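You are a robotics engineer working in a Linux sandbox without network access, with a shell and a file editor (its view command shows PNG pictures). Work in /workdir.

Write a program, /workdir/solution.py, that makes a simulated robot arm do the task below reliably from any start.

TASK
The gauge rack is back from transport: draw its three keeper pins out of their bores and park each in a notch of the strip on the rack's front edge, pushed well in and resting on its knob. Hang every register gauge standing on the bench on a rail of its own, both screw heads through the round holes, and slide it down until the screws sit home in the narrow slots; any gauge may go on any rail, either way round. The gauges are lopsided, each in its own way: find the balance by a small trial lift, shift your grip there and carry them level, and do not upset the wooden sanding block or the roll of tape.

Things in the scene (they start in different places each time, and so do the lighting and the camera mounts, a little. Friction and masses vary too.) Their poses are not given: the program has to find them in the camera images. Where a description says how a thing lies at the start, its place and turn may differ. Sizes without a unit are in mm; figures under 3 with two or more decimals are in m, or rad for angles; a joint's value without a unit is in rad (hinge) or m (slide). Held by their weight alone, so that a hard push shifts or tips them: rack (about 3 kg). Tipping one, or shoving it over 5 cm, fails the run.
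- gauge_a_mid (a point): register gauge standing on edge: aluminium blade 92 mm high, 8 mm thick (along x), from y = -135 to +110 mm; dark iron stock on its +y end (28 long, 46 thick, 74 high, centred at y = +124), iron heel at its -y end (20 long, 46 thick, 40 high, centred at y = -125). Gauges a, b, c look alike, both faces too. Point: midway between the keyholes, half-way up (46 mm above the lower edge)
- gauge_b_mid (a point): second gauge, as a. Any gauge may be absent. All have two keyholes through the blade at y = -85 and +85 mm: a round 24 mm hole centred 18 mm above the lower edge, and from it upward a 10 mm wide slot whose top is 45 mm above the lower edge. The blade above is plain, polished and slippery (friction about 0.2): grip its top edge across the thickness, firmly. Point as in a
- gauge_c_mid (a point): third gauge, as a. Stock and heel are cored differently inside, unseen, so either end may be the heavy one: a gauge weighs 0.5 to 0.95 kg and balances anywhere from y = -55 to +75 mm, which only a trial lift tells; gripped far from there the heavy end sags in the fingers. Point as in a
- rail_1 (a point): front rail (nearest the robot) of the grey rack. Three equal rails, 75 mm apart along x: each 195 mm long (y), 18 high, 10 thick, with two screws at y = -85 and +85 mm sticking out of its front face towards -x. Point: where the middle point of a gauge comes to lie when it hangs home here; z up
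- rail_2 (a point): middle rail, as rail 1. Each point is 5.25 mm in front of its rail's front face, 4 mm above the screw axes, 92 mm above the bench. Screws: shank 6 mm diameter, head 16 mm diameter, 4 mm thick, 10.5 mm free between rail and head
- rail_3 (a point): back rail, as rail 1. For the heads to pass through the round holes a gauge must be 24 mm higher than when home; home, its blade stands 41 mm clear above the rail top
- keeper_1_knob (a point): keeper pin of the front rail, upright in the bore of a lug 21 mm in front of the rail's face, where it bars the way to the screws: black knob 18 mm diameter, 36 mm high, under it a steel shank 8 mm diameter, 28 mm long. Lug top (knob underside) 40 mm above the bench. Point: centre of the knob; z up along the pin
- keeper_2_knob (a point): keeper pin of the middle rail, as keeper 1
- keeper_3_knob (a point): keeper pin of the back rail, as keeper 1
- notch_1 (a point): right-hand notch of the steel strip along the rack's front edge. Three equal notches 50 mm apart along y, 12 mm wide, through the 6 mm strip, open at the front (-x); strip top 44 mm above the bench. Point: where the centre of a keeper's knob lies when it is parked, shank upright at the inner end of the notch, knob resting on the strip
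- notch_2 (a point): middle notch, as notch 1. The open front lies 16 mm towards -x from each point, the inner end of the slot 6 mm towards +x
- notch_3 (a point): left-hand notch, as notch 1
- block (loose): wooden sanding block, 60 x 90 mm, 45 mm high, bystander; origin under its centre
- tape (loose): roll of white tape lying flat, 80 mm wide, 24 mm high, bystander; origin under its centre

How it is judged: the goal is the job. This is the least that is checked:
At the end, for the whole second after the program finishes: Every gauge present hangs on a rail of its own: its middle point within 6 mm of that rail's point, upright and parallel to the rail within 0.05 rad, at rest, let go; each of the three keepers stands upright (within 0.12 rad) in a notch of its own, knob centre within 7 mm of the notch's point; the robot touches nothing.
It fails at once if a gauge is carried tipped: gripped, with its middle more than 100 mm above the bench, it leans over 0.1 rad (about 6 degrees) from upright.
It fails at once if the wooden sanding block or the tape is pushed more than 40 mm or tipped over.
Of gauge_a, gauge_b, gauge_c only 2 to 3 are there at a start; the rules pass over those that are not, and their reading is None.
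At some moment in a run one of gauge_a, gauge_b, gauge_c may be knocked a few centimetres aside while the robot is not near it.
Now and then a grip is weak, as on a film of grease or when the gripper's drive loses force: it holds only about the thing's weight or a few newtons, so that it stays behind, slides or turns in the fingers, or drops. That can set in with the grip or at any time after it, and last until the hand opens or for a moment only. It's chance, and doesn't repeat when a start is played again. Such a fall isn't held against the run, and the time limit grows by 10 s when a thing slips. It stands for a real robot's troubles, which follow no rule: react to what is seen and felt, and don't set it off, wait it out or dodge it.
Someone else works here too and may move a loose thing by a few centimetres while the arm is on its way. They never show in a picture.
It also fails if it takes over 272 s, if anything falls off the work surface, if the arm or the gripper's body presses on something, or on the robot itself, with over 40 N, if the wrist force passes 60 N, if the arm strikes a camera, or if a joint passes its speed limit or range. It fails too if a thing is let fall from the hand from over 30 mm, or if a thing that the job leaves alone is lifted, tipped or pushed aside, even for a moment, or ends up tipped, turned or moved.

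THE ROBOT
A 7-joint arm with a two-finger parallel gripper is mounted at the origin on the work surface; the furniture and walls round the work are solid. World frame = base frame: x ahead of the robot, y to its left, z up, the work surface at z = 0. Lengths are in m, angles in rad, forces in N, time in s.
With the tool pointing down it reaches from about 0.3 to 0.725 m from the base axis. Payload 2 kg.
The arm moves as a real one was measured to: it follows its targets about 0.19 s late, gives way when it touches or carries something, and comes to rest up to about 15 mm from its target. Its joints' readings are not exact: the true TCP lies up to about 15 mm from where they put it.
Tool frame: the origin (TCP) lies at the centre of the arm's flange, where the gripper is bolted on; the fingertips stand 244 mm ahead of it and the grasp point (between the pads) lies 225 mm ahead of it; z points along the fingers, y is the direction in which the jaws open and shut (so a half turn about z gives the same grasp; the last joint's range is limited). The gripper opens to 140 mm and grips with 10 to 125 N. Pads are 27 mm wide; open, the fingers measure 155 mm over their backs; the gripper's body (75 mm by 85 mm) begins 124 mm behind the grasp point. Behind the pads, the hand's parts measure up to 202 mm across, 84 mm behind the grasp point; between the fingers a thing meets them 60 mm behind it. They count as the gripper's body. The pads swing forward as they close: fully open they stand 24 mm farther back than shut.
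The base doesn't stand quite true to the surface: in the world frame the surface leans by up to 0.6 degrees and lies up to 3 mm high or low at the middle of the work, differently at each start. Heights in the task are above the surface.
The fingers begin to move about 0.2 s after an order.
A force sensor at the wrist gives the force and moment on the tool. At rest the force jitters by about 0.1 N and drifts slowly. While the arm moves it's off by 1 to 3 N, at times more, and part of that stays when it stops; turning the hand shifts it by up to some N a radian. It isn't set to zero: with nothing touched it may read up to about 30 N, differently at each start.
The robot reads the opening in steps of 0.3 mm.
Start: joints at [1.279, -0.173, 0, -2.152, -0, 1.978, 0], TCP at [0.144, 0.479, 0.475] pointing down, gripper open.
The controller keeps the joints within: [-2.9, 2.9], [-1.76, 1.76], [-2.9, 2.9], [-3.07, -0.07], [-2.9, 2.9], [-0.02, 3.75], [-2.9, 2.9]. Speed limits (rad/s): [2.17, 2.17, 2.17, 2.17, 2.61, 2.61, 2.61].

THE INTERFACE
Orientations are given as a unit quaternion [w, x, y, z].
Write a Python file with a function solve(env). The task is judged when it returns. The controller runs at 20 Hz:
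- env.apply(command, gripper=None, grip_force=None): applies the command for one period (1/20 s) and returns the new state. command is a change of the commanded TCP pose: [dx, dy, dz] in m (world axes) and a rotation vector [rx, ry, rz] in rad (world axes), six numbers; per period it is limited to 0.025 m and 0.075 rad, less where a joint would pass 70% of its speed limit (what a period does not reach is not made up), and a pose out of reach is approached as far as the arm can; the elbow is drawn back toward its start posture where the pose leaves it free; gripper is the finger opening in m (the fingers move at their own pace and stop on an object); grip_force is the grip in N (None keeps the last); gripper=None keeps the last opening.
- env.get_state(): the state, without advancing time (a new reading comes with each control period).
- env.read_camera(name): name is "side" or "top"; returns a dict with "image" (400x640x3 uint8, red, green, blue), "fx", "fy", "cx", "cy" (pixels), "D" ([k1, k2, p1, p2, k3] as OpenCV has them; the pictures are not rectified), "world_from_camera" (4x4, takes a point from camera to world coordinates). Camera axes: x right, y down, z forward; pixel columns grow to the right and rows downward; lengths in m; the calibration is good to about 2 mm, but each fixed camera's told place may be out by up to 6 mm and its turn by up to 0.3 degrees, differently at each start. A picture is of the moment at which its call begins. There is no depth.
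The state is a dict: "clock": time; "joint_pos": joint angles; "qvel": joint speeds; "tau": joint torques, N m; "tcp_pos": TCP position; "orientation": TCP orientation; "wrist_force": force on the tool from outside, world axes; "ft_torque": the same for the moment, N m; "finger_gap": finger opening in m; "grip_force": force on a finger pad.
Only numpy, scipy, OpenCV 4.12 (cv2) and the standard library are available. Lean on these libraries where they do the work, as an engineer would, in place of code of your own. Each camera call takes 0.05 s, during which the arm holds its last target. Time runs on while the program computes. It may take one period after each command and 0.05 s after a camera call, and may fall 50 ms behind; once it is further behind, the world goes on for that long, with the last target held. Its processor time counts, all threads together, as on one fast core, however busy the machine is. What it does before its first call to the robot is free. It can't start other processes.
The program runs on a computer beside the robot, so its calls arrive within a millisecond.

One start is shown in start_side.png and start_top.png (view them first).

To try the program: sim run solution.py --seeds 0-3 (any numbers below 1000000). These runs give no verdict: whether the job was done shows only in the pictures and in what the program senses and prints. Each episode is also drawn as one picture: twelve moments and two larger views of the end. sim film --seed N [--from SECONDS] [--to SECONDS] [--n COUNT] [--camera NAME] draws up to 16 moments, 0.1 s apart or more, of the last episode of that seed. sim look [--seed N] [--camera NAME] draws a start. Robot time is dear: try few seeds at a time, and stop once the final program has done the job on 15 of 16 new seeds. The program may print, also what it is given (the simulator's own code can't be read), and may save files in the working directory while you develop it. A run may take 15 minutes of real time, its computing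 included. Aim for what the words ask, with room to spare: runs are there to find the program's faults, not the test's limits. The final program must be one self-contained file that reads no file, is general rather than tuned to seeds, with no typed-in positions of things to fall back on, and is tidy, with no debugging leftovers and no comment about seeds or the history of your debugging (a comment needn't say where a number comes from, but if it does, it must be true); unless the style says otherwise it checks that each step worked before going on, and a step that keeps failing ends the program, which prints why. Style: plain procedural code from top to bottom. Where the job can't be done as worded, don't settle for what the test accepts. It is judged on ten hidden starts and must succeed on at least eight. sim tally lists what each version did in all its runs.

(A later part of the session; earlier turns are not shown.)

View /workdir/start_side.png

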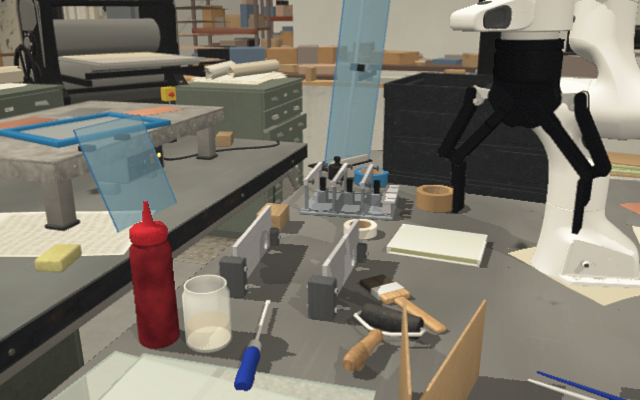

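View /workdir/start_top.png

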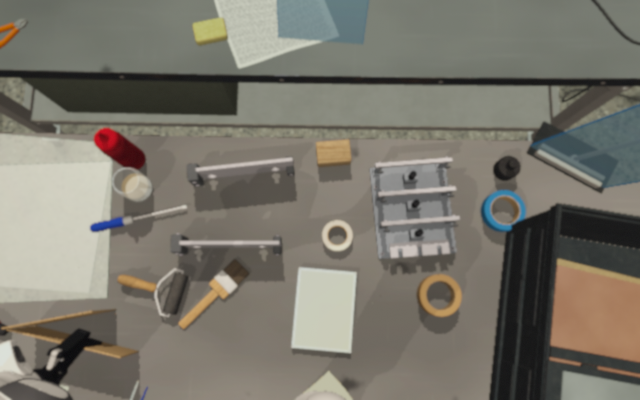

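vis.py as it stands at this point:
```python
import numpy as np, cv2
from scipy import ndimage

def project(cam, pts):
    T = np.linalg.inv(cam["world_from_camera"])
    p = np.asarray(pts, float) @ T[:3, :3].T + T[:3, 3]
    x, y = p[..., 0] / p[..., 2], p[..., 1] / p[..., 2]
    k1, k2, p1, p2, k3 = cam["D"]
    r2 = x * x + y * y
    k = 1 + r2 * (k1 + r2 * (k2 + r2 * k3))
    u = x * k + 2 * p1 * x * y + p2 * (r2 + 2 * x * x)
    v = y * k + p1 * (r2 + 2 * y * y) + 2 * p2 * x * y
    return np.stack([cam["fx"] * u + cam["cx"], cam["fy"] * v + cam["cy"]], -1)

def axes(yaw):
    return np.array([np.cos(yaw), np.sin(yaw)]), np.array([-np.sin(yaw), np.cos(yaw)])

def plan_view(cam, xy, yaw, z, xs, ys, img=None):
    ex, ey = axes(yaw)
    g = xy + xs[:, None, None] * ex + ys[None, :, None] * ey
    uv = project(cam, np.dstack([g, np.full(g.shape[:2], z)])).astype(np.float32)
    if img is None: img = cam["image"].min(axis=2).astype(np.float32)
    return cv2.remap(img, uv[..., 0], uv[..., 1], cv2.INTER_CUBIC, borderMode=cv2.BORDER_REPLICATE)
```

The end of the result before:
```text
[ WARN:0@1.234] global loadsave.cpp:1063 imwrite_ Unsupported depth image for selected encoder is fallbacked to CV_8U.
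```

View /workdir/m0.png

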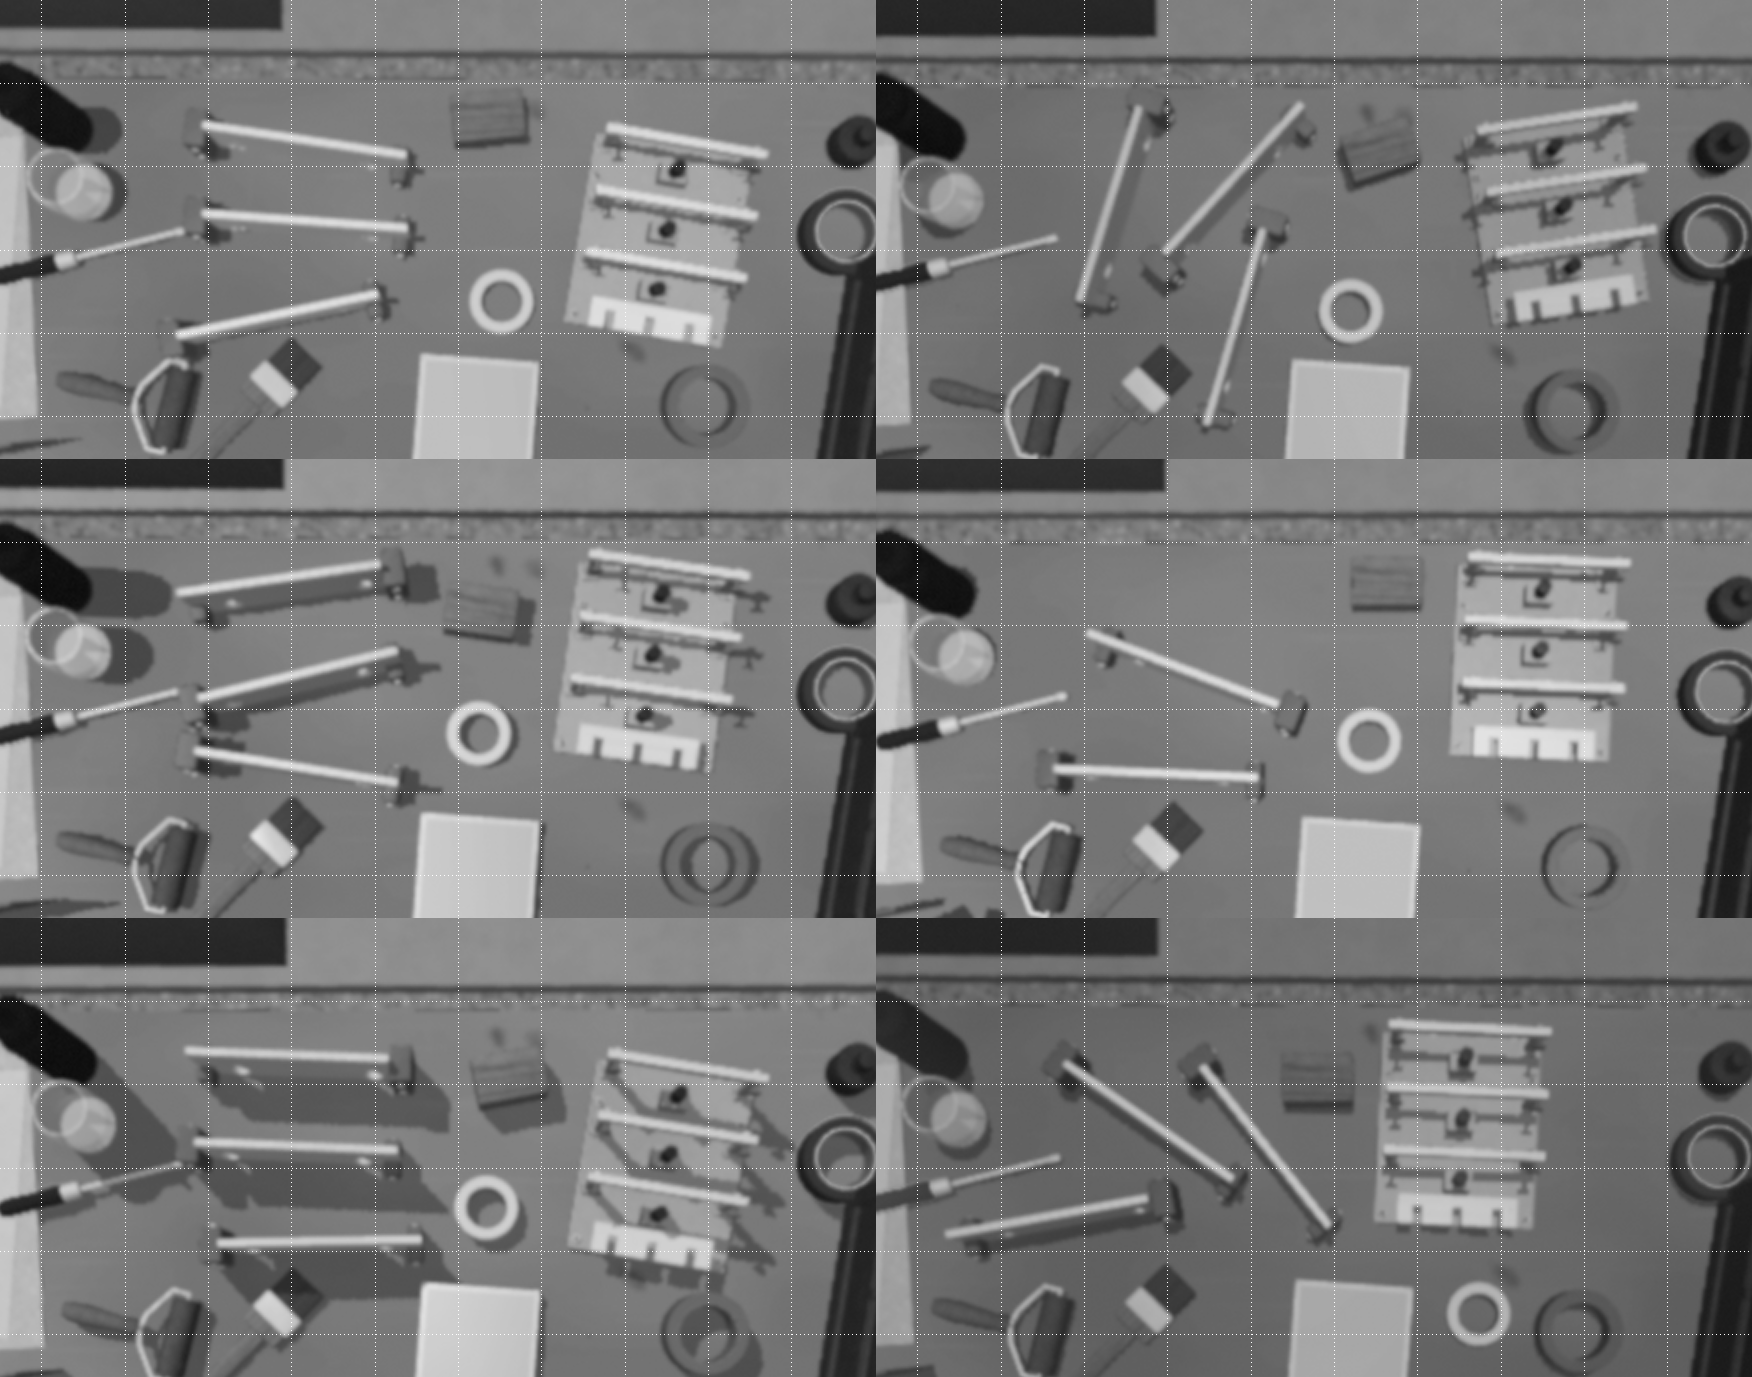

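```bash
cd /workdir; cat >> vis.py <<'E'

def peak(v, i):
    """Sub-sample place of the maximum at index i."""
    if i <= 0 or i >= len(v) - 1: return float(i)
    d = v[i - 1] - 2 * v[i] + v[i + 1]
    return i + (0.5 * (v[i - 1] - v[i + 1]) / d if d < 0 else 0.0)

def ridge_maps(cam, z, yaws, centre, half):
    step = 0.003
    for yaw in yaws:
        r = np.arange(-half, half, step)
        v = plan_view(cam, centre, yaw, z, r, r)
        ridge = v - np.maximum(np.roll(v, 3, 0), np.roll(v, -3, 0))
        yield yaw, r, np.clip(ridge, -10, 30)

def bar_candidates(cam, z, length, yaws, centre=np.array([0.5, 0.0]), half=0.55, pitch=None):
    out = []
    n = int(length / 0.003) | 1
    for yaw, r, ridge in ridge_maps(cam, z, yaws, centre, half):
        s = cv2.blur(ridge, (n, 1))
        if pitch:
            k = round(pitch / 0.003)
            s = np.minimum(s, np.minimum(np.roll(s, k, 0), np.roll(s, -k, 0)))
        ex, ey = axes(yaw)
        for i, j in np.argwhere((s > 12) & (s == cv2.dilate(s, np.ones((9, 41))))):
            out.append((s[i, j], centre + r[i] * ex + r[j] * ey, yaw))
    return sorted(out, key=lambda c: -c[0])

def fit_bar(cam, xy, yaw, z, length, width):
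    """Centre, yaw, seen length of a bright bar."""
    h = 0.0005
    for reach in (0.009, 0.004):
        xs = np.arange(-0.025, 0.025, h); ys = np.arange(-length / 2 + 0.015, length / 2 - 0.015, 0.002)
        v = ndimage.gaussian_filter(plan_view(cam, xy, yaw, z, xs, ys), (2, 1.5))
        g = np.gradient(v, axis=0)
        k = round(width / 2 / h)
        s = np.roll(g, k, 0) - np.roll(g, -k, 0)
        s[np.abs(xs) > reach] = -1e3
        at = np.array([xs[0] + h * peak(c, c.argmax()) for c in s.T])
        vx, vy, x0, y0 = cv2.fitLine(np.c_[ys, at].astype(np.float32) * 1000, cv2.DIST_WELSCH, 1.0, 0.001, 0.0001).ravel()
        slope = vy / vx
        xy = xy + axes(yaw)[0] * (y0 - slope * x0) / 1000
        yaw = yaw - np.arctan(slope)
        ys = np.arange(-length / 2 - 0.04, length / 2 + 0.04, h)
        v = plan_view(cam, xy, yaw, z, np.array([-0.002, 0, 0.002]), ys).mean(0)
        g = ndimage.gaussian_filter1d(v, 2, order=1)
        n = round(length / h)
        i = np.argmax(g[:-n] - g[n:])
        a = max(i - 8, 0); lo = ys[0] + h * peak(g, a + g[a:i + 9].argmax())
        a = i + n - 8; hi = ys[0] + h * peak(-g, a + g[a:a + 17].argmin())
        xy = xy + axes(yaw)[1] * (lo + hi) / 2
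    return xy, yaw, hi - lo

def find_rack(cam):
    c = bar_candidates(cam, 0.097, 0.195, np.arange(-0.7, 0.7, 0.03), pitch=0.075)
    _, xy, yaw = c[0]
    for _ in range(2):
        bars = [fit_bar(cam, xy + axes(yaw)[0] * 0.075 * i, yaw, 0.097, 0.195, 0.010) for i in (-1, 0, 1)]
        xy = np.mean([b[0] for b in bars], 0); yaw = np.mean([b[1] for b in bars])
    return xy, yaw, bars, c[0][0]
E
python3 - <<'E'
from vis import *
import pickle,time
np.set_printoptions(precision=4,suppress=True)
acc={0.044:[],0.076:[],0.097:[],0.006:[]}
for s in range(20):
    d=pickle.load(open(f'data/start_{s}.pkl','rb')); cam=d['top']
    t=time.process_time()
    xy,yaw,bars,sc=find_rack(cam)
    ex,ey=axes(yaw)
    print(s,xy,round(yaw,3),round(float(sc)),np.array([[(b[0]-xy)@ex*1e3,(b[0]-xy)@ey*1e3,(b[1]-yaw)*1e3,b[2]*1e3] for b in bars]).round(1).tolist(),round(time.process_time()-t,2))
    for z in acc: acc[z].append(plan_view(cam,xy,yaw,z,np.arange(.11,-.19,-.0004),np.arange(.12,-.12,-.0004)))
    t=time.process_time()
    c=bar_candidates(cam,.092,.245,np.arange(-np.pi/2,np.pi/2,.03))
    keep=[]
    for k in c:
        if all(np.linalg.norm(k[1]-o[1])>.05 for o in keep): keep.append(k)
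    print('    ',[(round(float(k[0])),k[1].round(2).tolist(),round(float(fit_bar(cam,k[1],k[2],.092,.245,.008)[2])*1e3,1)) for k in keep],round(time.process_time()-t,2))
ims=[]
for z in (0.044,0.076,0.006):
    v=np.mean(acc[z],0).astype(np.uint8)
    v[::25,::5]=255; v[::5,::25]=255
    ims.append(v)
cv2.imwrite('m0.png',np.hstack(ims))
v=np.mean(acc[.044],0); xs=np.arange(.11,-.19,-.0004); ys=np.arange(.12,-.12,-.0004)
def edges(p,c):
    g=np.abs(np.gradient(p)); return [(round(float(c[0]+(c[1]-c[0])*peak(g,i))*1e3,1),round(float(g[i]),1)) for i in range(1,len(g)-1) if g[i]>g[i-1] and g[i]>=g[i+1] and g[i]>1.5]
print(edges(v[:,230:245].mean(1),xs)); print(edges(v[:,295:305].mean(1),xs)); print(edges(v[665:680].mean(0),ys))
v=np.mean(acc[.076],0);print(edges(v[:,295:305].mean(1),xs));print(edges(v[520:535].mean(0),ys))
E
```

View /workdir/m0.png

```text
0 [ 0.5567 -0.2616] -0.171 30 [[-75.7, -0.4, 0.7, 195.5], [0.0, -0.1, 1.0, 195.7], [75.6, 0.5, -1.7, 196.4]] 3.67
     [(30, [-0.08, 0.42], 246.2), (30, [0.59, -0.7], 243.1), (30, [0.63, 0.18], 249.9), (30, [0.53, 0.18], 249.5), (30, [0.42, 0.21], 249.6), (25, [0.56, -0.26], 246.3), (25, [0.63, -0.3], 243.9), (25, [0.49, -0.23], 249.1), (24, [-0.03, 0.42], 243.1), (22, [-0.08, -0.41], 246.3), (22, [0.52, 0.37], 244.9), (21, [0.28, -0.45], 244.1), (21, [0.64, 0.25], 247.6), (20, [0.63, 0.13], 240.3), (20, [0.15, -0.47], 240.5), (20, [0.23, -0.48], 243.5), (19, [0.64, -0.23], 248.4), (18, [0.41, 0.29], 245.3), (18, [0.62, -0.66], 244.5), (18, [0.57, -0.2], 241.6), (18, [0.04, -0.45], 247.2), (17, [-0.13, 0.41], 244.5), (17, [0.47, -0.31], 247.3), (17, [0.44, 0.16], 243.9), (16, [0.55, -0.32], 246.3), (16, [0.53, 0.1], 246.0), (16, [0.54, 0.29], 240.5), (15, [-0.0, 0.59], 248.6), (14, [0.53, 0.54], 240.7), (14, [0.06, 0.43], 240.6), (13, [0.49, -0.17], 248.3), (13, [0.44, 0.55], 248.9), (13, [-0.08, -0.48], 249.3), (13, [0.94, 0.12], 240.9), (13, [-0.05, 0.04], 240.0), (12, [0.65, 0.31], 250.8), (12, [0.61, 0.05], 244.8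)] 8.07
1 [ 0.5849 -0.2784] 0.147 30 [[-74.7, -0.7, -1.9, 194.7], [0.0, -0.0, -0.1, 194.1], [74.7, 0.8, 2.0, 194.1]] 2.78
     [(30, [-0.06, 0.43], 245.7), (30, [0.59, -0.69], 241.4), (30, [0.59, 0.12], 245.4), (30, [0.56, 0.27], 246.3), (30, [0.41, 0.12], 247.0), (28, [-0.08, -0.4], 245.5), (26, [0.27, -0.48], 250.1), (25, [0.24, -0.44], 243.9), (25, [0.17, -0.46], 248.1), (24, [0.59, -0.29], 244.8), (24, [0.66, -0.29], 242.9), (24, [0.51, -0.27], 240.0), (22, [0.14, -0.42], 253.0), (22, [0.01, 0.58], 245.6), (22, [-0.03, 0.08], 247.8), (21, [-0.03, -0.56], 241.0), (21, [0.35, -0.49], 246.8), (20, [-0.02, -0.44], 244.7), (20, [0.46, 0.11], 249.4), (19, [0.35, 0.14], 243.8), (19, [0.65, -0.23], 244.2), (19, [0.51, 0.37], 197.5), (19, [0.03, 0.44], 235.5), (18, [0.48, 0.3], 245.2), (17, [0.52, 0.54], 247.0), (16, [0.63, 0.08], 244.1), (16, [0.53, 0.18], 250.4), (16, [-0.12, 0.42], 241.4), (15, [0.09, 0.42], 251.9), (15, [0.56, -0.73], 242.4), (15, [0.07, 0.64], 241.1), (14, [-0.07, -0.47], 245.6), (14, [0.43, 0.55], 242.8), (14, [0.52, 0.09], 249.3), (13, [0.29, 0.16], 244.2), (13, [0.93, 0.1], 240.0), (13, [0.58, -0.2], 242.3), (13, [0.42, -0.47], 243.7), (13, [0.68, 0.04], 475.1), (13, [0.67, -0.35], 243.0), (12, [0.63, -0.62], 247.6)] 8.42
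2 [ 0.5988 -0.2421] -0.143 30 [[-75.5, 0.1, 0.2, 195.0], [0.3, -0.3, -0.8, 195.2], [75.2, 0.2, 0.6, 195.4]] 2.75
     [(30, [-0.06, 0.43], 239.5), (30, [0.59, -0.7], 246.5), (30, [0.43, 0.19], 249.3), (30, [0.66, 0.21], 250.4), (30, [0.54, 0.19], 248.4), (25, [-0.1, -0.4], 243.8), (25, [0.52, -0.24], 245.7), (25, [0.67, -0.27], 248.5), (25, [0.6, -0.23], 250.2), (24, [-0.03, 0.07], 240.9), (23, [0.18, -0.47], 241.5), (22, [0.23, -0.48], 245.7), (22, [0.04, -0.45], 246.8), (22, [-0.01, 0.43], 242.4), (22, [0.68, -0.22], 249.3), (19, [0.59, -0.29], 244.9), (19, [0.53, 0.25], 248.5), (19, [0.56, 0.14], 248.2), (18, [0.36, -0.5], 245.9), (18, [0.44, 0.28], 244.6), (18, [0.1, -0.42], 249.3), (18, [0.63, -0.65], 249.0), (18, [0.52, 0.3], 243.5), (17, [-0.09, -0.47], 245.8), (16, [0.05, 0.43], 241.2), (16, [0.53, 0.54], 243.0), (16, [0.65, 0.29], 252.4), (16, [0.52, 0.37], 244.0), (16, [0.67, 0.15], 243.3), (16, [0.5, 0.42], 245.0), (16, [-0.12, 0.42], 240.9), (15, [0.42, 0.09], 242.7), (15, [0.28, -0.49], 246.8), (13, [0.12, 0.41], 242.4), (13, [0.55, -0.74], 240.6), (12, [0.68, -0.17], 249.1), (12, [0.94, 0.1], 241.1), (12, [0.67, -0.33], 242.8), (12, [0.58, -0.34], 222.8), (12, [0.08, 0.64], 242.0)] 8.08
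3 [ 0.6035 -0.2539] -0.045 30 [[-75.6, -0.5, 3.1, 194.7], [-0.1, 0.5, -2.4, 194.7], [75.6, -0.0, -0.7, 194.9]] 2.73
     [(30, [-0.06, 0.42], 240.9), (30, [0.59, -0.7], 240.4), (30, [0.55, 0.18], 247.5), (30, [0.42, 0.21], 247.7), (27, [0.14, -0.47], 239.7), (27, [0.27, -0.45], 243.7), (25, [0.19, -0.44], 239.4), (25, [0.34, -0.47], 237.7), (25, [-0.06, -0.41], 249.2), (25, [0.61, -0.24], 248.4), (25, [0.68, -0.28], 244.0), (24, [0.02, -0.45], 242.5), (24, [0.53, -0.27], 248.9), (24, [-0.03, 0.06], 248.1), (20, [-0.12, 0.41], 248.9), (20, [0.51, 0.36], 245.3), (19, [0.57, 0.24], 248.7), (19, [0.05, 0.42], 239.9), (19, [-0.12, -0.44], 248.7), (19, [0.53, 0.13], 242.1), (18, [-0.01, 0.42], 265.2), (18, [0.63, -0.63], 245.9), (17, [0.42, 0.12], 243.1), (16, [0.43, 0.3], 246.6), (16, [-0.18, 0.38], 245.1), (16, [0.6, -0.3], 243.3), (16, [0.69, -0.22], 272.7), (15, [0.68, -0.35], 245.1), (15, [0.38, -0.51], 240.2), (15, [0.1, 0.41], 242.7), (14, [0.53, -0.2], 242.9), (14, [0.61, -0.16], 243.2), (13, [-0.07, -0.48], 243.5), (13, [0.42, -0.48], 238.1), (13, [0.94, 0.09], 243.0)] 7.75
4 [ 0.5597 -0.2489] -0.149 29 [[-74.7, -0.3, -1.7, 195.2], [-0.0, -0.1, 0.0, 194.7], [74.7, 0.5, 1.7, 196.6]] 2.61
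     [(30, [-0.05, 0.41], 245.0), (30, [0.58, -0.7], 244.7), (30, [0.54, 0.15], 246.9), (30, [0.64, 0.28], 247.2), (29, [-0.04, 0.03], 245.3), (26, [0.13, -0.46], 244.2), (26, [-0.1, 0.41], 244.0), (25, [0.27, -0.49], 243.5), (25, [0.64, -0.26], 245.6), (24, [-0.05, -0.4], 245.7), (24, [0.24, -0.44], 239.0), (24, [0.07, -0.46], 247.4), (24, [-0.0, -0.45], 241.2), (24, [-0.1, -0.44], 242.1), (24, [0.48, -0.25], 243.2), (23, [0.56, -0.27], 249.2), (21, [0.35, -0.5], 249.7), (20, [0.51, 0.37], 240.9), (18, [0.65, 0.2], 244.2), (17, [0.53, 0.1], 246.9), (17, [0.55, 0.22], 240.6), (14, [0.63, -0.2], 246.8), (14, [0.55, -0.74], 260.5), (13, [-0.12, -0.39], 244.2), (13, [0.1, 0.65], 245.8), (13, [0.92, 0.12], 219.2), (13, [0.63, -0.62], 247.9)] 7.52
5 [ 0.5693 -0.2405] -0.098 30 [[-74.7, 0.1, -1.2, 195.1], [-0.2, -0.4, 1.0, 193.6], [74.9, 0.3, 0.2, 194.7]] 2.74
     [(30, [-0.06, 0.42], 246.7), (30, [0.58, -0.7], 244.6), (30, [0.42, 0.21], 248.4), (30, [0.62, 0.19], 247.2), (30, [0.54, 0.15], 248.1), (27, [0.17, -0.47], 241.5), (27, [-0.04, 0.06], 234.8), (27, [0.26, -0.48], 245.5), (25, [-0.09, -0.44], 246.8), (25, [0.64, -0.27], 249.1), (25, [0.57, -0.22], 249.1), (24, [0.49, -0.26], 247.9), (24, [0.22, -0.44], 244.0), (24, [-0.01, -0.44], 243.2), (24, [0.36, -0.5], 242.7), (22, [0.09, -0.45], 241.7), (19, [0.55, 0.08], 237.0), (19, [0.51, 0.36], 244.3), (19, [0.43, 0.3], 250.9), (18, [0.52, 0.29], 247.8), (18, [-0.12, 0.41], 240.8), (18, [0.5, 0.41], 248.0), (17, [0.03, -0.48], 247.9), (17, [0.01, 0.43], 242.9), (17, [0.62, -0.64], 250.0), (17, [0.63, 0.1], 244.0), (16, [0.61, 0.28], 250.4), (16, [0.57, -0.3], 244.2), (15, [0.07, 0.42], 242.2), (15, [0.5, -0.18], 245.2), (15, [0.58, -0.17], 249.2), (14, [0.4, 0.12], 246.2), (14, [0.55, -0.74], 245.2), (14, [-0.05, -0.09], 244.2), (14, [0.65, -0.18], 246.8), (13, [0.41, -0.51], 242.7), (13, [0.41, 0.07], 249.1), (13, [0.92, 0.12], 240.6), (13, [0.09, 0.66], 239.6)] 8.15
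6 [ 0.5922 -0.1815] 0.156 25 [[-75.2, -0.3, -1.2, 194.8], [-0.1, -0.4, 0.5, 195.2], [75.3, 0.7, 0.6, 197.0]] 2.75
     [(30, [-0.08, 0.42], 249.3), (30, [0.55, 0.26], 248.4), (30, [0.56, 0.1], 247.9), (30, [0.6, -0.69], 242.0), (25, [0.67, -0.19], 241.1), (23, [0.6, -0.2], 242.7), (23, [-0.13, 0.41], 241.2), (20, [0.52, -0.22], 237.7), (20, [0.51, 0.37], 240.3), (19, [-0.01, 0.43], 242.4), (18, [0.21, -0.48], 244.4), (17, [0.15, -0.47], 243.9), (17, [0.05, 0.43], 247.6), (16, [0.63, 0.14], 243.6), (15, [0.48, 0.04], 244.2), (15, [0.31, -0.46], 248.5), (15, [0.57, -0.74], 245.6), (14, [-0.03, -0.45], 246.0), (14, [0.44, 0.24], 242.6), (14, [0.37, -0.5], 237.8), (13, [-0.09, -0.45], 242.6), (13, [0.07, 0.64], 245.0), (12, [0.65, -0.1], 239.8), (12, [0.03, -0.46], 249.1)] 6.76
7 [ 0.5704 -0.2163] -0.159 30 [[-75.5, -0.7, 1.3, 195.3], [-0.1, -0.2, -1.0, 194.8], [75.6, 0.8, -0.2, 195.1]] 2.66
     [(30, [-0.05, 0.42], 238.1), (30, [0.59, -0.7], 247.5), (30, [0.51, 0.14], 248.2), (30, [0.54, 0.27], 248.8), (29, [-0.1, 0.41], 247.9), (27, [-0.04, 0.06], 245.9), (25, [0.26, -0.44], 248.8), (25, [0.18, -0.47], 239.1), (25, [0.58, -0.2], 243.5), (24, [0.64, -0.25], 248.8), (24, [0.5, -0.19], 241.8), (24, [-0.09, -0.44], 243.7), (22, [0.02, -0.45], 245.3), (21, [0.36, -0.5], 244.2), (21, [0.51, 0.37], 241.1), (20, [-0.02, 0.58], 247.1), (19, [0.59, 0.21], 244.9), (19, [0.63, -0.65], 241.0), (18, [-0.0, -0.41], 241.7), (18, [0.01, 0.43], 245.8), (17, [0.49, 0.23], 243.0), (17, [-0.02, -0.48], 244.1), (17, [0.64, -0.3], 236.7), (16, [0.06, 0.42], 250.5), (16, [0.54, 0.05], 242.9), (16, [0.65, -0.16], 264.9), (16, [0.49, -0.27], 240.9), (15, [0.43, 0.55], 234.4), (15, [0.56, -0.29], 245.7), (14, [0.59, -0.13], 243.4), (14, [0.51, -0.13], 244.1), (14, [0.55, -0.74], 246.6), (14, [0.52, 0.54], 241.0), (13, [0.93, 0.12], 240.5), (12, [0.46, 0.39], 243.4), (12, [0.12, 0.41], 243.8), (12, [0.41, -0.51], 233.4)] 8.04
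8 [ 0.5458 -0.2456] -0.068 30 [[-75.5, -0.5, 3.0, 197.1], [-0.1, -0.1, -0.5, 196.8], [75.6, 0.6, -2.4, 197.9]] 2.75
     [(30, [-0.06, 0.42], 241.0), (30, [0.59, -0.7], 246.2), (30, [0.64, 0.23], 249.8), (30, [0.42, 0.19], 250.3), (30, [0.52, 0.19], 248.6), (28, [-0.05, -0.08], 245.1), (27, [-0.04, 0.05], 243.7), (25, [0.62, -0.24], 252.5), (25, [0.23, -0.48], 245.6), (25, [0.55, -0.23], 243.5), (25, [0.47, -0.26], 248.2), (24, [0.52, 0.25], 248.6), (24, [0.32, -0.46], 249.3), (24, [0.17, -0.47], 242.6), (22, [0.51, 0.37], 240.9), (21, [0.36, -0.5], 249.4), (21, [-0.09, -0.44], 247.1), (20, [0.02, -0.45], 244.3), (19, [0.62, 0.17], 247.7), (19, [-0.02, -0.41], 246.8), (19, [0.62, -0.66], 244.8), (18, [0.49, 0.42], 247.6), (18, [0.44, 0.28], 236.0), (17, [0.52, 0.3], 239.9), (17, [0.53, 0.13], 248.6), (17, [0.62, -0.29], 250.9), (16, [-0.11, -0.4], 243.0), (16, [0.55, -0.29], 240.5), (16, [0.48, -0.17], 249.1), (15, [0.52, 0.08], 243.4), (15, [-0.12, 0.41], 243.8), (14, [0.56, -0.16], 247.4), (14, [0.63, -0.18], 238.8), (14, [0.67, 0.32], 245.6), (13, [0.41, 0.1], 245.0), (12, [0.93, 0.09], 241.6), (12, [0.01, 0.43], 249.1), (12, [0.41, -0.51], 249.1), (12, [-0.02, -0.58], 251.7)] 8.09
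9 [ 0.5619 -0.2634] 0.088 30 [[-74.9, -0.4, 0.9, 196.5], [-0.1, -0.3, -0.3, 195.6], [75.0, 0.7, -0.6, 196.3]] 2.76
     [(30, [-0.08, 0.42], 243.4), (30, [0.59, -0.7], 249.3), (30, [0.62, -0.66], 247.1), (30, [0.61, 0.09], 247.3), (30, [0.54, 0.18], 247.3), (30, [0.45, 0.32], 246.7), (28, [0.16, -0.47], 244.9), (27, [0.28, -0.48], 246.4), (27, [-0.05, 0.06], 240.8), (26, [-0.08, -0.44], 249.1), (25, [0.57, -0.27], 239.1), (25, [0.64, -0.28], 241.3), (24, [0.49, -0.28], 243.7), (24, [0.35, -0.46], 281.4), (23, [0.52, 0.37], 247.8), (22, [0.03, 0.43], 240.4), (22, [-0.05, -0.09], 244.9), (21, [0.04, -0.45], 243.7), (21, [-0.03, 0.43], 248.8), (20, [-0.13, 0.41], 251.8), (20, [-0.04, -0.41], 249.0), (18, [0.46, 0.25], 241.1), (18, [-0.04, -0.47], 242.0), (18, [0.54, 0.11], 243.9), (17, [-0.07, -0.52], 249.3), (16, [-0.03, -0.56], 246.3), (16, [0.59, 0.04], 247.3), (16, [0.64, 0.17], 245.7), (16, [0.5, -0.16], 245.7), (15, [0.1, 0.42], 239.9), (14, [0.38, -0.5], 228.9), (14, [0.43, 0.55], 244.5), (14, [0.53, 0.3], 248.0), (13, [0.55, -0.75], 242.1), (13, [0.56, -0.17], 246.4), (13, [0.51, -0.34], 241.8), (13, [0.43, 0.41], 246.2), (13, [0.72, 0.52], 240.9), (13, [0.93, 0.12], 242.5), (12, [0.65, -0.36], 241.0)] 8.19
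10 [ 0.543  -0.1748] -0.124 30 [[-74.7, -0.5, 0.2, 196.1], [-0.3, 0.2, 0.4, 196.5], [75.0, 0.3, -0.6, 195.7]] 2.75
     [(30, [-0.06, 0.43], 247.3), (30, [0.59, -0.69], 248.5), (30, [0.64, 0.25], 249.0), (30, [0.43, 0.22], 249.0), (30, [0.48, 0.12], 248.0), (28, [-0.08, -0.4], 245.9), (26, [0.23, -0.48], 248.8), (26, [0.28, -0.45], 241.1), (25, [0.18, -0.47], 241.5), (25, [0.34, -0.46], 250.2), (25, [0.62, -0.19], 242.0), (25, [0.55, -0.17], 247.4), (24, [0.47, -0.19], 245.8), (24, [-0.03, 0.07], 240.7), (23, [0.1, -0.42], 250.3), (23, [-0.01, 0.43], 249.2), (20, [0.51, 0.37], 241.4), (19, [0.01, 0.59], 243.7), (18, [0.54, -0.22], 247.3), (18, [0.48, -0.02], 248.1), (17, [0.63, 0.17], 245.3), (17, [0.07, 0.43], 247.4), (17, [0.62, -0.64], 248.5), (17, [0.44, 0.32], 243.5), (17, [0.42, 0.13], 242.7), (16, [0.66, 0.31], 249.2), (16, [-0.03, -0.56], 249.6), (16, [-0.12, 0.42], 244.0), (15, [0.52, 0.54], 246.2), (15, [-0.13, -0.42], 244.7), (14, [0.5, 0.24], 244.7), (14, [-0.05, -0.44], 248.4), (14, [0.63, -0.1], 247.7), (14, [0.56, -0.73], 248.2), (14, [0.45, -0.26], 244.2), (14, [0.53, -0.28], 247.1), (13, [0.48, -0.11], 240.3), (13, [0.61, -0.25], 242.2), (13, [0.42, -0.51], 245.0), (12, [0.12, 0.41], 251.8), (12, [0.94, 0.09], 241.2), (12, [0.1, 0.65], 240.8)] 8.22
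11 [ 0.5492 -0.2635] -0.162 30 [[-74.6, -0.3, -0.6, 195.1], [0.0, 0.0, -0.3, 194.9], [74.6, 0.2, 0.9, 195.4]] 2.69
     [(30, [-0.08, 0.41], 250.4), (30, [0.58, -0.7], 243.8), (30, [0.53, 0.19], 246.4), (30, [0.64, 0.21], 245.9), (30, [0.41, 0.17], 247.1), (25, [0.62, -0.3], 242.4), (24, [0.48, -0.23], 245.8), (24, [0.55, -0.24], 248.8), (24, [-0.09, -0.44], 249.3), (22, [0.15, -0.47], 242.1), (21, [-0.13, 0.39], 245.0), (20, [0.27, -0.49], 246.6), (20, [0.19, -0.44], 249.2), (18, [0.5, 0.36], 255.4), (18, [0.42, 0.06], 240.7), (17, [0.64, 0.27], 246.3), (17, [0.41, 0.26], 246.8), (17, [0.53, 0.29], 243.4), (17, [0.52, 0.11], 248.3), (16, [-0.01, 0.57], 241.1), (16, [0.64, 0.13], 242.2), (15, [0.63, -0.23], 247.8), (15, [-0.02, 0.42], 247.6), (15, [0.08, -0.42], 245.1), (14, [0.48, 0.43], 247.5), (14, [0.63, -0.61], 244.5), (13, [-0.02, -0.58], 240.8), (13, [0.54, -0.35], 248.1), (13, [0.01, -0.49], 244.7), (12, [0.46, -0.34], 245.6)] 7.26
12 [ 0.5509 -0.2541] -0.115 30 [[-75.9, 0.2, -0.7, 195.9], [0.2, -0.7, -0.7, 195.0], [75.7, 0.5, 1.4, 197.8]] 2.57
     [(30, [-0.09, 0.42], 241.6), (30, [0.59, -0.7], 244.6), (30, [0.6, 0.28], 248.1), (30, [0.45, 0.28], 247.5), (30, [0.54, 0.12], 247.0), (29, [-0.04, -0.44], 240.9), (29, [0.17, -0.46], 245.2), (28, [0.27, -0.45], 240.2), (25, [-0.04, 0.07], 241.0), (25, [0.62, -0.28], 249.3), (25, [0.55, -0.27], 250.0), (24, [0.47, -0.27], 253.3), (24, [0.34, -0.46], 250.8), (21, [-0.1, -0.43], 244.1), (21, [0.05, -0.45], 246.9), (21, [0.04, 0.43], 239.7), (20, [-0.04, 0.43], 293.8), (20, [0.56, -0.22], 249.4), (20, [0.51, 0.37], 238.7), (20, [0.63, -0.22], 247.9), (19, [0.48, -0.21], 248.1), (19, [-0.03, -0.56], 244.7), (18, [0.62, -0.66], 243.3), (18, [-0.15, 0.41], 243.5), (18, [0.54, 0.06], 247.0), (18, [0.52, 0.29], 247.2), (17, [0.37, -0.5], 242.2), (17, [0.54, 0.19], 243.2), (17, [0.44, 0.33], 247.5), (17, [0.45, 0.19], 242.4), (16, [0.0, -0.48], 249.0), (15, [-0.04, -0.09], 249.2), (15, [0.52, 0.54], 246.3), (15, [0.6, 0.19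], 247.9), (15, [0.59, 0.35], 240.5), (15, [0.45, 0.55], 250.5), (15, [0.42, -0.47], 242.1), (14, [0.44, 0.4], 253.7), (14, [0.55, 0.01], 249.0), (14, [0.55, -0.74], 247.7), (13, [0.12, 0.41], 246.5), (12, [0.93, 0.12], 240.9)] 8.45
13 [ 0.5799 -0.2268] -0.085 30 [[-75.1, -0.4, 0.5, 195.9], [-0.2, -0.4, 1.9, 195.9], [75.3, 0.8, -2.3, 195.6]] 2.52
     [(30, [-0.05, 0.43], 247.6), (30, [0.59, -0.7], 246.1), (30, [0.45, 0.23], 248.7), (30, [0.62, 0.17], 248.0), (30, [0.55, 0.11], 248.2), (27, [-0.1, 0.42], 248.3), (25, [-0.08, -0.4], 243.6), (25, [0.65, -0.25], 241.0), (25, [0.58, -0.24], 243.6), (24, [0.5, -0.24], 248.3), (24, [0.14, -0.46], 245.1), (24, [-0.03, 0.08], 248.9), (23, [0.19, -0.47], 245.2), (21, [0.26, -0.45], 244.9), (20, [0.06, 0.43], 238.1), (20, [0.44, 0.31], 243.8), (20, [0.51, 0.37], 252.1), (20, [0.01, -0.45], 246.0), (20, [0.58, -0.19], 243.6), (19, [0.53, 0.27], 247.2), (19, [0.0, 0.43], 241.1), (19, [0.63, -0.66], 246.9), (18, [0.34, -0.46], 248.4), (18, [0.51, -0.18], 244.1), (18, [0.0, 0.58], 249.1), (17, [0.63, 0.09], 244.0), (16, [0.54, 0.21], 243.8), (16, [0.57, 0.01], 251.4), (16, [-0.03, -0.56], 244.0), (16, [0.61, 0.23], 249.4), (15, [0.61, 0.29], 242.0), (14, [-0.09, -0.47], 247.5), (13, [0.43, 0.55], 247.6), (13, [0.94, 0.1], 241.4), (13, [0.07, 0.65], 240.9), (13, [0.58, -0.3], 245.0), (12, [0.43, 0.37], 242.6), (12, [0.65, -0.3], 243.4), (12, [0.52, 0.54], 248.7), (12, [-0.13, -0.43], 242.3)] 8.3
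14 [ 0.5634 -0.2451] 0.09 30 [[-74.8, -0.2, -1.0, 197.1], [-0.1, 0.1, -0.9, 196.5], [74.9, 0.2, 2.0, 196.8]] 2.74
     [(30, [-0.06, 0.41], 243.1), (30, [0.59, -0.69], 243.3), (30, [0.64, 0.29], 247.1), (30, [0.52, 0.16], 246.7), (30, [-0.06, -0.44], 249.1), (30, [0.42, 0.25], 247.0), (30, [0.1, -0.46], 249.7), (29, [-0.1, -0.4], 245.6), (29, [0.25, -0.44], 245.5), (26, [0.35, -0.46], 249.0), (25, [0.49, -0.27], 247.9), (25, [0.64, -0.26], 249.5), (25, [0.56, -0.27], 243.4), (20, [-0.12, 0.4], 248.5), (19, [0.65, 0.34], 245.9), (19, [-0.0, 0.59], 247.4), (19, [0.51, 0.37], 248.4), (19, [0.42, 0.17], 244.9), (18, [0.53, 0.08], 249.5), (18, [0.49, -0.21], 232.6), (18, [0.18, -0.47], 246.9), (18, [0.51, 0.28], 247.1), (17, [0.56, -0.18], 249.5), (17, [0.51, 0.54], 237.8), (17, [0.01, -0.48], 244.8), (17, [-0.15, -0.42], 241.2), (16, [-0.03, -0.56], 188.7), (14, [-0.0, 0.42], 244.4), (14, [0.37, -0.5], 246.2), (14, [0.56, -0.73], 325.4), (13, [0.93, 0.1], 240.8), (13, [0.43, 0.35], 243.5), (13, [0.15, -0.43], 246.9), (13, [0.58, -0.32], 249.5), (13, [0.08, 0.64], 244.3), (13, [0.65, -0.32], 240.8), (12, [0.5, -0.33], 246.0), (12, [0.48, -0.16], 244.7), (12, [0.63, 0.19], 245.5)] 8.5
15 [ 0.5755 -0.2583] -0.03 30 [[-75.0, -0.4, -1.1, 193.5], [0.1, -0.1, -2.2, 193.8], [74.9, 0.5, 3.4, 195.0]] 2.66
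     [(30, [-0.08, 0.42], 245.9), (30, [0.58, -0.7], 244.8), (30, [0.55, 0.11], 247.5), (30, [0.43, 0.22], 248.3), (30, [-0.01, 0.57], 248.2), (27, [-0.04, 0.05], 243.8), (25, [0.65, -0.28], 244.3), (24, [0.5, -0.27], 245.3), (24, [0.58, -0.28], 241.4), (23, [0.15, -0.46], 241.1), (22, [0.27, -0.48], 247.4), (20, [0.51, 0.37], 247.3), (19, [-0.03, -0.56], 248.7), (19, [0.32, -0.45], 249.2), (19, [0.03, -0.45], 247.6), (19, [0.54, 0.05], 244.3), (19, [-0.03, 0.43], 240.9), (18, [-0.07, -0.44], 249.1), (17, [0.57, 0.18], 243.9), (17, [0.5, -0.21], 244.7), (16, [0.58, -0.21], 247.1), (16, [0.44, 0.12], 242.8), (16, [0.42, 0.32], 244.3), (15, [-0.14, 0.39], 241.1), (15, [0.1, 0.65], 247.5), (15, [0.07, 0.42], 253.3), (14, [0.43, 0.55], 245.0), (14, [0.71, 0.53], 240.0), (14, [0.58, 0.24], 243.9), (13, [0.53, -0.0], 248.0), (13, [0.52, 0.54], 240.7), (12, [0.55, -0.74], 255.5), (12, [0.62, -0.65], 248.9)] 7.62
16 [ 0.5512 -0.2568] -0.052 30 [[-75.3, -0.3, -1.4, 195.9], [-0.1, 0.0, -0.3, 195.6], [75.4, 0.3, 1.7, 196.7]] 2.82
     [(30, [-0.08, 0.42], 241.4), (30, [0.53, 0.24], 248.1), (30, [0.51, 0.13], 248.8), (30, [0.59, -0.7], 241.1), (30, [0.65, 0.16], 247.3), (26, [0.14, -0.47], 244.6), (26, [0.23, -0.49], 243.5), (25, [0.63, -0.24], 245.5), (25, [0.55, -0.27], 246.1), (24, [0.48, -0.28], 242.6), (23, [0.03, -0.46], 241.3), (23, [-0.08, -0.45], 248.7), (23, [0.34, -0.47], 257.8), (22, [-0.03, 0.07], 248.9), (22, [-0.01, 0.42], 249.2), (20, [0.28, -0.5], 249.2), (19, [0.5, 0.36], 242.3), (19, [0.59, 0.3], 238.3), (19, [0.05, 0.42], 240.8), (19, [0.56, 0.19], 244.3), (18, [0.63, -0.63], 241.4), (18, [0.62, -0.32], 245.6), (18, [0.48, -0.2], 247.6), (18, [0.67, 0.21], 246.3), (16, [-0.13, 0.41], 244.2), (16, [0.64, 0.09], 247.4), (15, [-0.02, -0.58], 243.5), (14, [0.55, -0.37], 241.1), (13, [0.46, 0.2], 244.2), (13, [0.37, -0.51], 238.2), (13, [0.93, 0.11], 243.2), (13, [-0.13, -0.44], 242.7), (12, [0.55, -0.17], 244.2), (12, [0.44, 0.06], 249.9)] 7.59
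17 [ 0.5938 -0.1593] -0.049 30 [[-74.8, -0.2, 1.3, 193.9], [0.0, -0.4, -0.2, 193.9], [74.8, 0.6, -1.1, 195.8]] 2.62
     [(30, [-0.05, 0.43], 243.1), (30, [0.52, 0.08], 248.4), (30, [0.55, 0.22], 248.1), (30, [0.58, -0.7], 243.4), (30, [0.44, 0.34], 248.4), (29, [-0.1, 0.42], 248.9), (25, [0.67, -0.18], 245.6), (24, [0.6, -0.15], 247.2), (24, [0.52, -0.18], 238.0), (23, [-0.03, 0.07], 221.6), (22, [0.43, 0.4], 244.5), (22, [0.48, 0.05], 244.9), (21, [0.57, 0.12], 246.7), (20, [0.0, 0.43], 240.6), (20, [0.67, -0.12], 245.3), (20, [0.51, 0.37], 244.0), (20, [0.52, -0.12], 244.2), (20, [0.22, -0.48], 241.9), (19, [0.13, -0.46], 240.8), (19, [0.29, -0.45], 258.2), (18, [-0.08, -0.4], 242.7), (18, [0.59, 0.27], 241.7), (18, [0.18, -0.43], 247.1), (17, [0.52, 0.16], 246.0), (17, [0.02, -0.45], 248.1), (17, [0.59, -0.23], 250.4), (16, [-0.03, -0.4], 248.9), (16, [0.51, -0.24], 246.5), (15, [0.08, 0.42], 241.2), (15, [0.67, -0.25], 240.7), (14, [0.52, 0.54], 249.4), (14, [0.07, 0.64], 240.9), (14, [0.55, -0.06], 243.9), (14, [0.45, 0.55], 247.7), (14, [0.43, 0.01], 251.2), (13, [0.6, -0.06], 243.4), (13, [0.62, 0.17], 246.2), (13, [0.46, 0.25], 242.4), (12, [0.64, -0.6], 247.9), (12, [-0.01, 0.57], 244.7), (12, [0.67, -0.06], 248.5)] 8.22
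18 [ 0.593  -0.2524] -0.096 30 [[-74.6, -0.1, 0.5, 194.7], [-0.3, -0.1, -0.2, 195.2], [75.0, 0.3, -0.3, 195.4]] 2.67
     [(30, [-0.08, 0.42], 247.5), (30, [0.59, -0.69], 243.9), (30, [0.43, 0.23], 248.1), (30, [0.64, 0.3], 246.8), (30, [0.54, 0.18], 246.3), (27, [0.18, -0.46], 246.2), (25, [0.26, -0.48], 244.7), (25, [-0.04, 0.07], 247.9), (25, [0.6, -0.27], 239.9), (25, [0.67, -0.25], 240.6), (25, [0.52, -0.27], 241.2), (23, [-0.06, -0.4], 239.5), (22, [0.36, -0.49], 241.2), (21, [0.03, -0.44], 245.4), (20, [0.51, 0.37], 245.5), (20, [-0.03, 0.43], 245.4), (19, [0.05, 0.43], 240.8), (19, [0.44, 0.32], 246.2), (18, [-0.11, -0.43], 241.7), (18, [-0.05, -0.55], 248.9), (18, [0.43, 0.18], 244.0), (17, [-0.04, -0.09], 246.0), (17, [0.64, 0.21], 243.7), (17, [0.67, -0.31], 240.6), (17, [0.52, 0.23], 248.5), (16, [0.59, -0.32], 241.5), (16, [0.56, 0.12], 244.0), (16, [0.52, -0.18], 242.9), (16, [0.52, 0.54], 246.8), (16, [0.44, 0.55], 238.2), (15, [-0.13, 0.41], 238.3), (15, [0.56, -0.73], 245.0), (15, [0.6, -0.19], 248.3), (14, [0.5, 0.28], 248.5), (14, [0.51, -0.34], 241.2), (12, [0.63, -0.62], 246.8)] 7.83
19 [ 0.5522 -0.2626] -0.137 30 [[-74.9, -0.2, 0.8, 194.5], [-0.3, 0.0, 0.1, 193.8], [75.2, 0.2, -0.9, 194.8]] 2.89
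     [(30, [-0.06, 0.42], 245.9), (30, [0.59, -0.69], 249.9), (30, [0.53, 0.24], 248.0), (30, [0.64, 0.18], 248.7), (30, [0.43, 0.17], 247.2), (28, [0.15, -0.46], 240.7), (28, [-0.04, 0.06], 245.5), (27, [0.28, -0.44], 239.9), (26, [0.1, -0.45], 240.8), (26, [0.01, -0.44], 246.3), (26, [0.35, -0.45], 249.2), (25, [0.63, -0.29], 244.8), (25, [0.55, -0.26], 246.7), (24, [0.48, -0.28], 240.5), (24, [0.2, -0.43], 245.3), (22, [-0.07, -0.43], 245.6), (21, [-0.05, -0.55], 248.2), (21, [0.65, 0.25], 245.1), (20, [-0.12, 0.41], 244.0), (20, [0.51, 0.37], 243.5), (18, [0.0, 0.43], 241.2), (18, [0.43, 0.26], 244.6), (18, [0.55, 0.31], 246.5), (17, [0.64, -0.21], 244.6), (17, [0.54, -0.32], 247.4), (17, [0.52, 0.54], 242.5), (16, [-0.12, -0.46], 244.1), (15, [0.07, 0.42], 246.5), (15, [0.43, 0.55], 241.1), (15, [0.5, 0.12], 246.6), (15, [0.37, -0.52], 243.2), (14, [0.56, -0.73], 241.5), (14, [0.08, 0.64], 240.9), (14, [-0.11, -0.39], 249.0), (14, [-0.06, 0.16], 246.0), (14, [0.42, 0.09], 242.5), (14, [0.56, 0.36], 241.9), (14, [0.56, -0.19], 248.8), (13, [0.49, -0.19], 243.8), (13, [0.44, -0.5], 245.7), (13, [0.65, 0.31], 239.9), (12, [0.58, 0.54], 249.2), (12, [0.93, 0.13], 241.2)] 8.44
[(95.3, 4.4), (83.9, 4.9), (17.1, 3.1), (6.2, 4.9), (-60.5, 3.0), (-61.7, 3.1), (-72.5, 5.1), (-79.9, 1.6), (-119.5, 3.8), (-158.3, 6.3)]
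[(95.4, 4.7), (84.5, 5.2), (63.2, 3.5), (61.3, 3.1), (49.7, 1.8), (42.2, 5.8), (35.2, 2.7), (29.3, 4.0), (17.2, 3.3), (5.8, 4.9), (-13.1, 4.1), (-14.6, 3.8), (-26.1, 1.6), (-32.7, 5.6), (-38.9, 1.8), (-44.2, 3.7), (-60.6, 3.1), (-61.1, 3.1), (-72.2, 5.0), (-90.3, 4.4), (-107.7, 5.3), (-118.3, 6.0), (-135.8, 5.2), (-157.1, 1.7)]
[(75.4, 2.3), (55.1, 2.1), (44.4, 2.5), (5.6, 2.1), (4.0, 2.1), (-5.9, 2.5), (-45.2, 2.1), (-55.9, 2.6)]
[(86.6, 5.0), (75.5, 5.7), (56.4, 4.0), (35.8, 4.8), (28.1, 3.5), (22.0, 4.1), (9.7, 3.4), (-0.9, 5.4), (-18.9, 4.8), (-37.2, 4.6), (-37.9, 4.5), (-44.3, 2.8), (-49.5, 3.6), (-65.3, 3.2), (-66.7, 3.5), (-77.2, 5.8), (-84.9, 1.6), (-92.9, 5.3), (-94.6, 5.0), (-110.7, 4.8), (-116.8, 1.6), (-122.4, 6.0), (-139.0, 3.3), (-159.9, 3.4)]
[(106.8, 2.7), (27.7, 2.6), (22.1, 3.3), (12.2, 4.9), (-7.4, 5.7), (-86.3, 2.5)]
```

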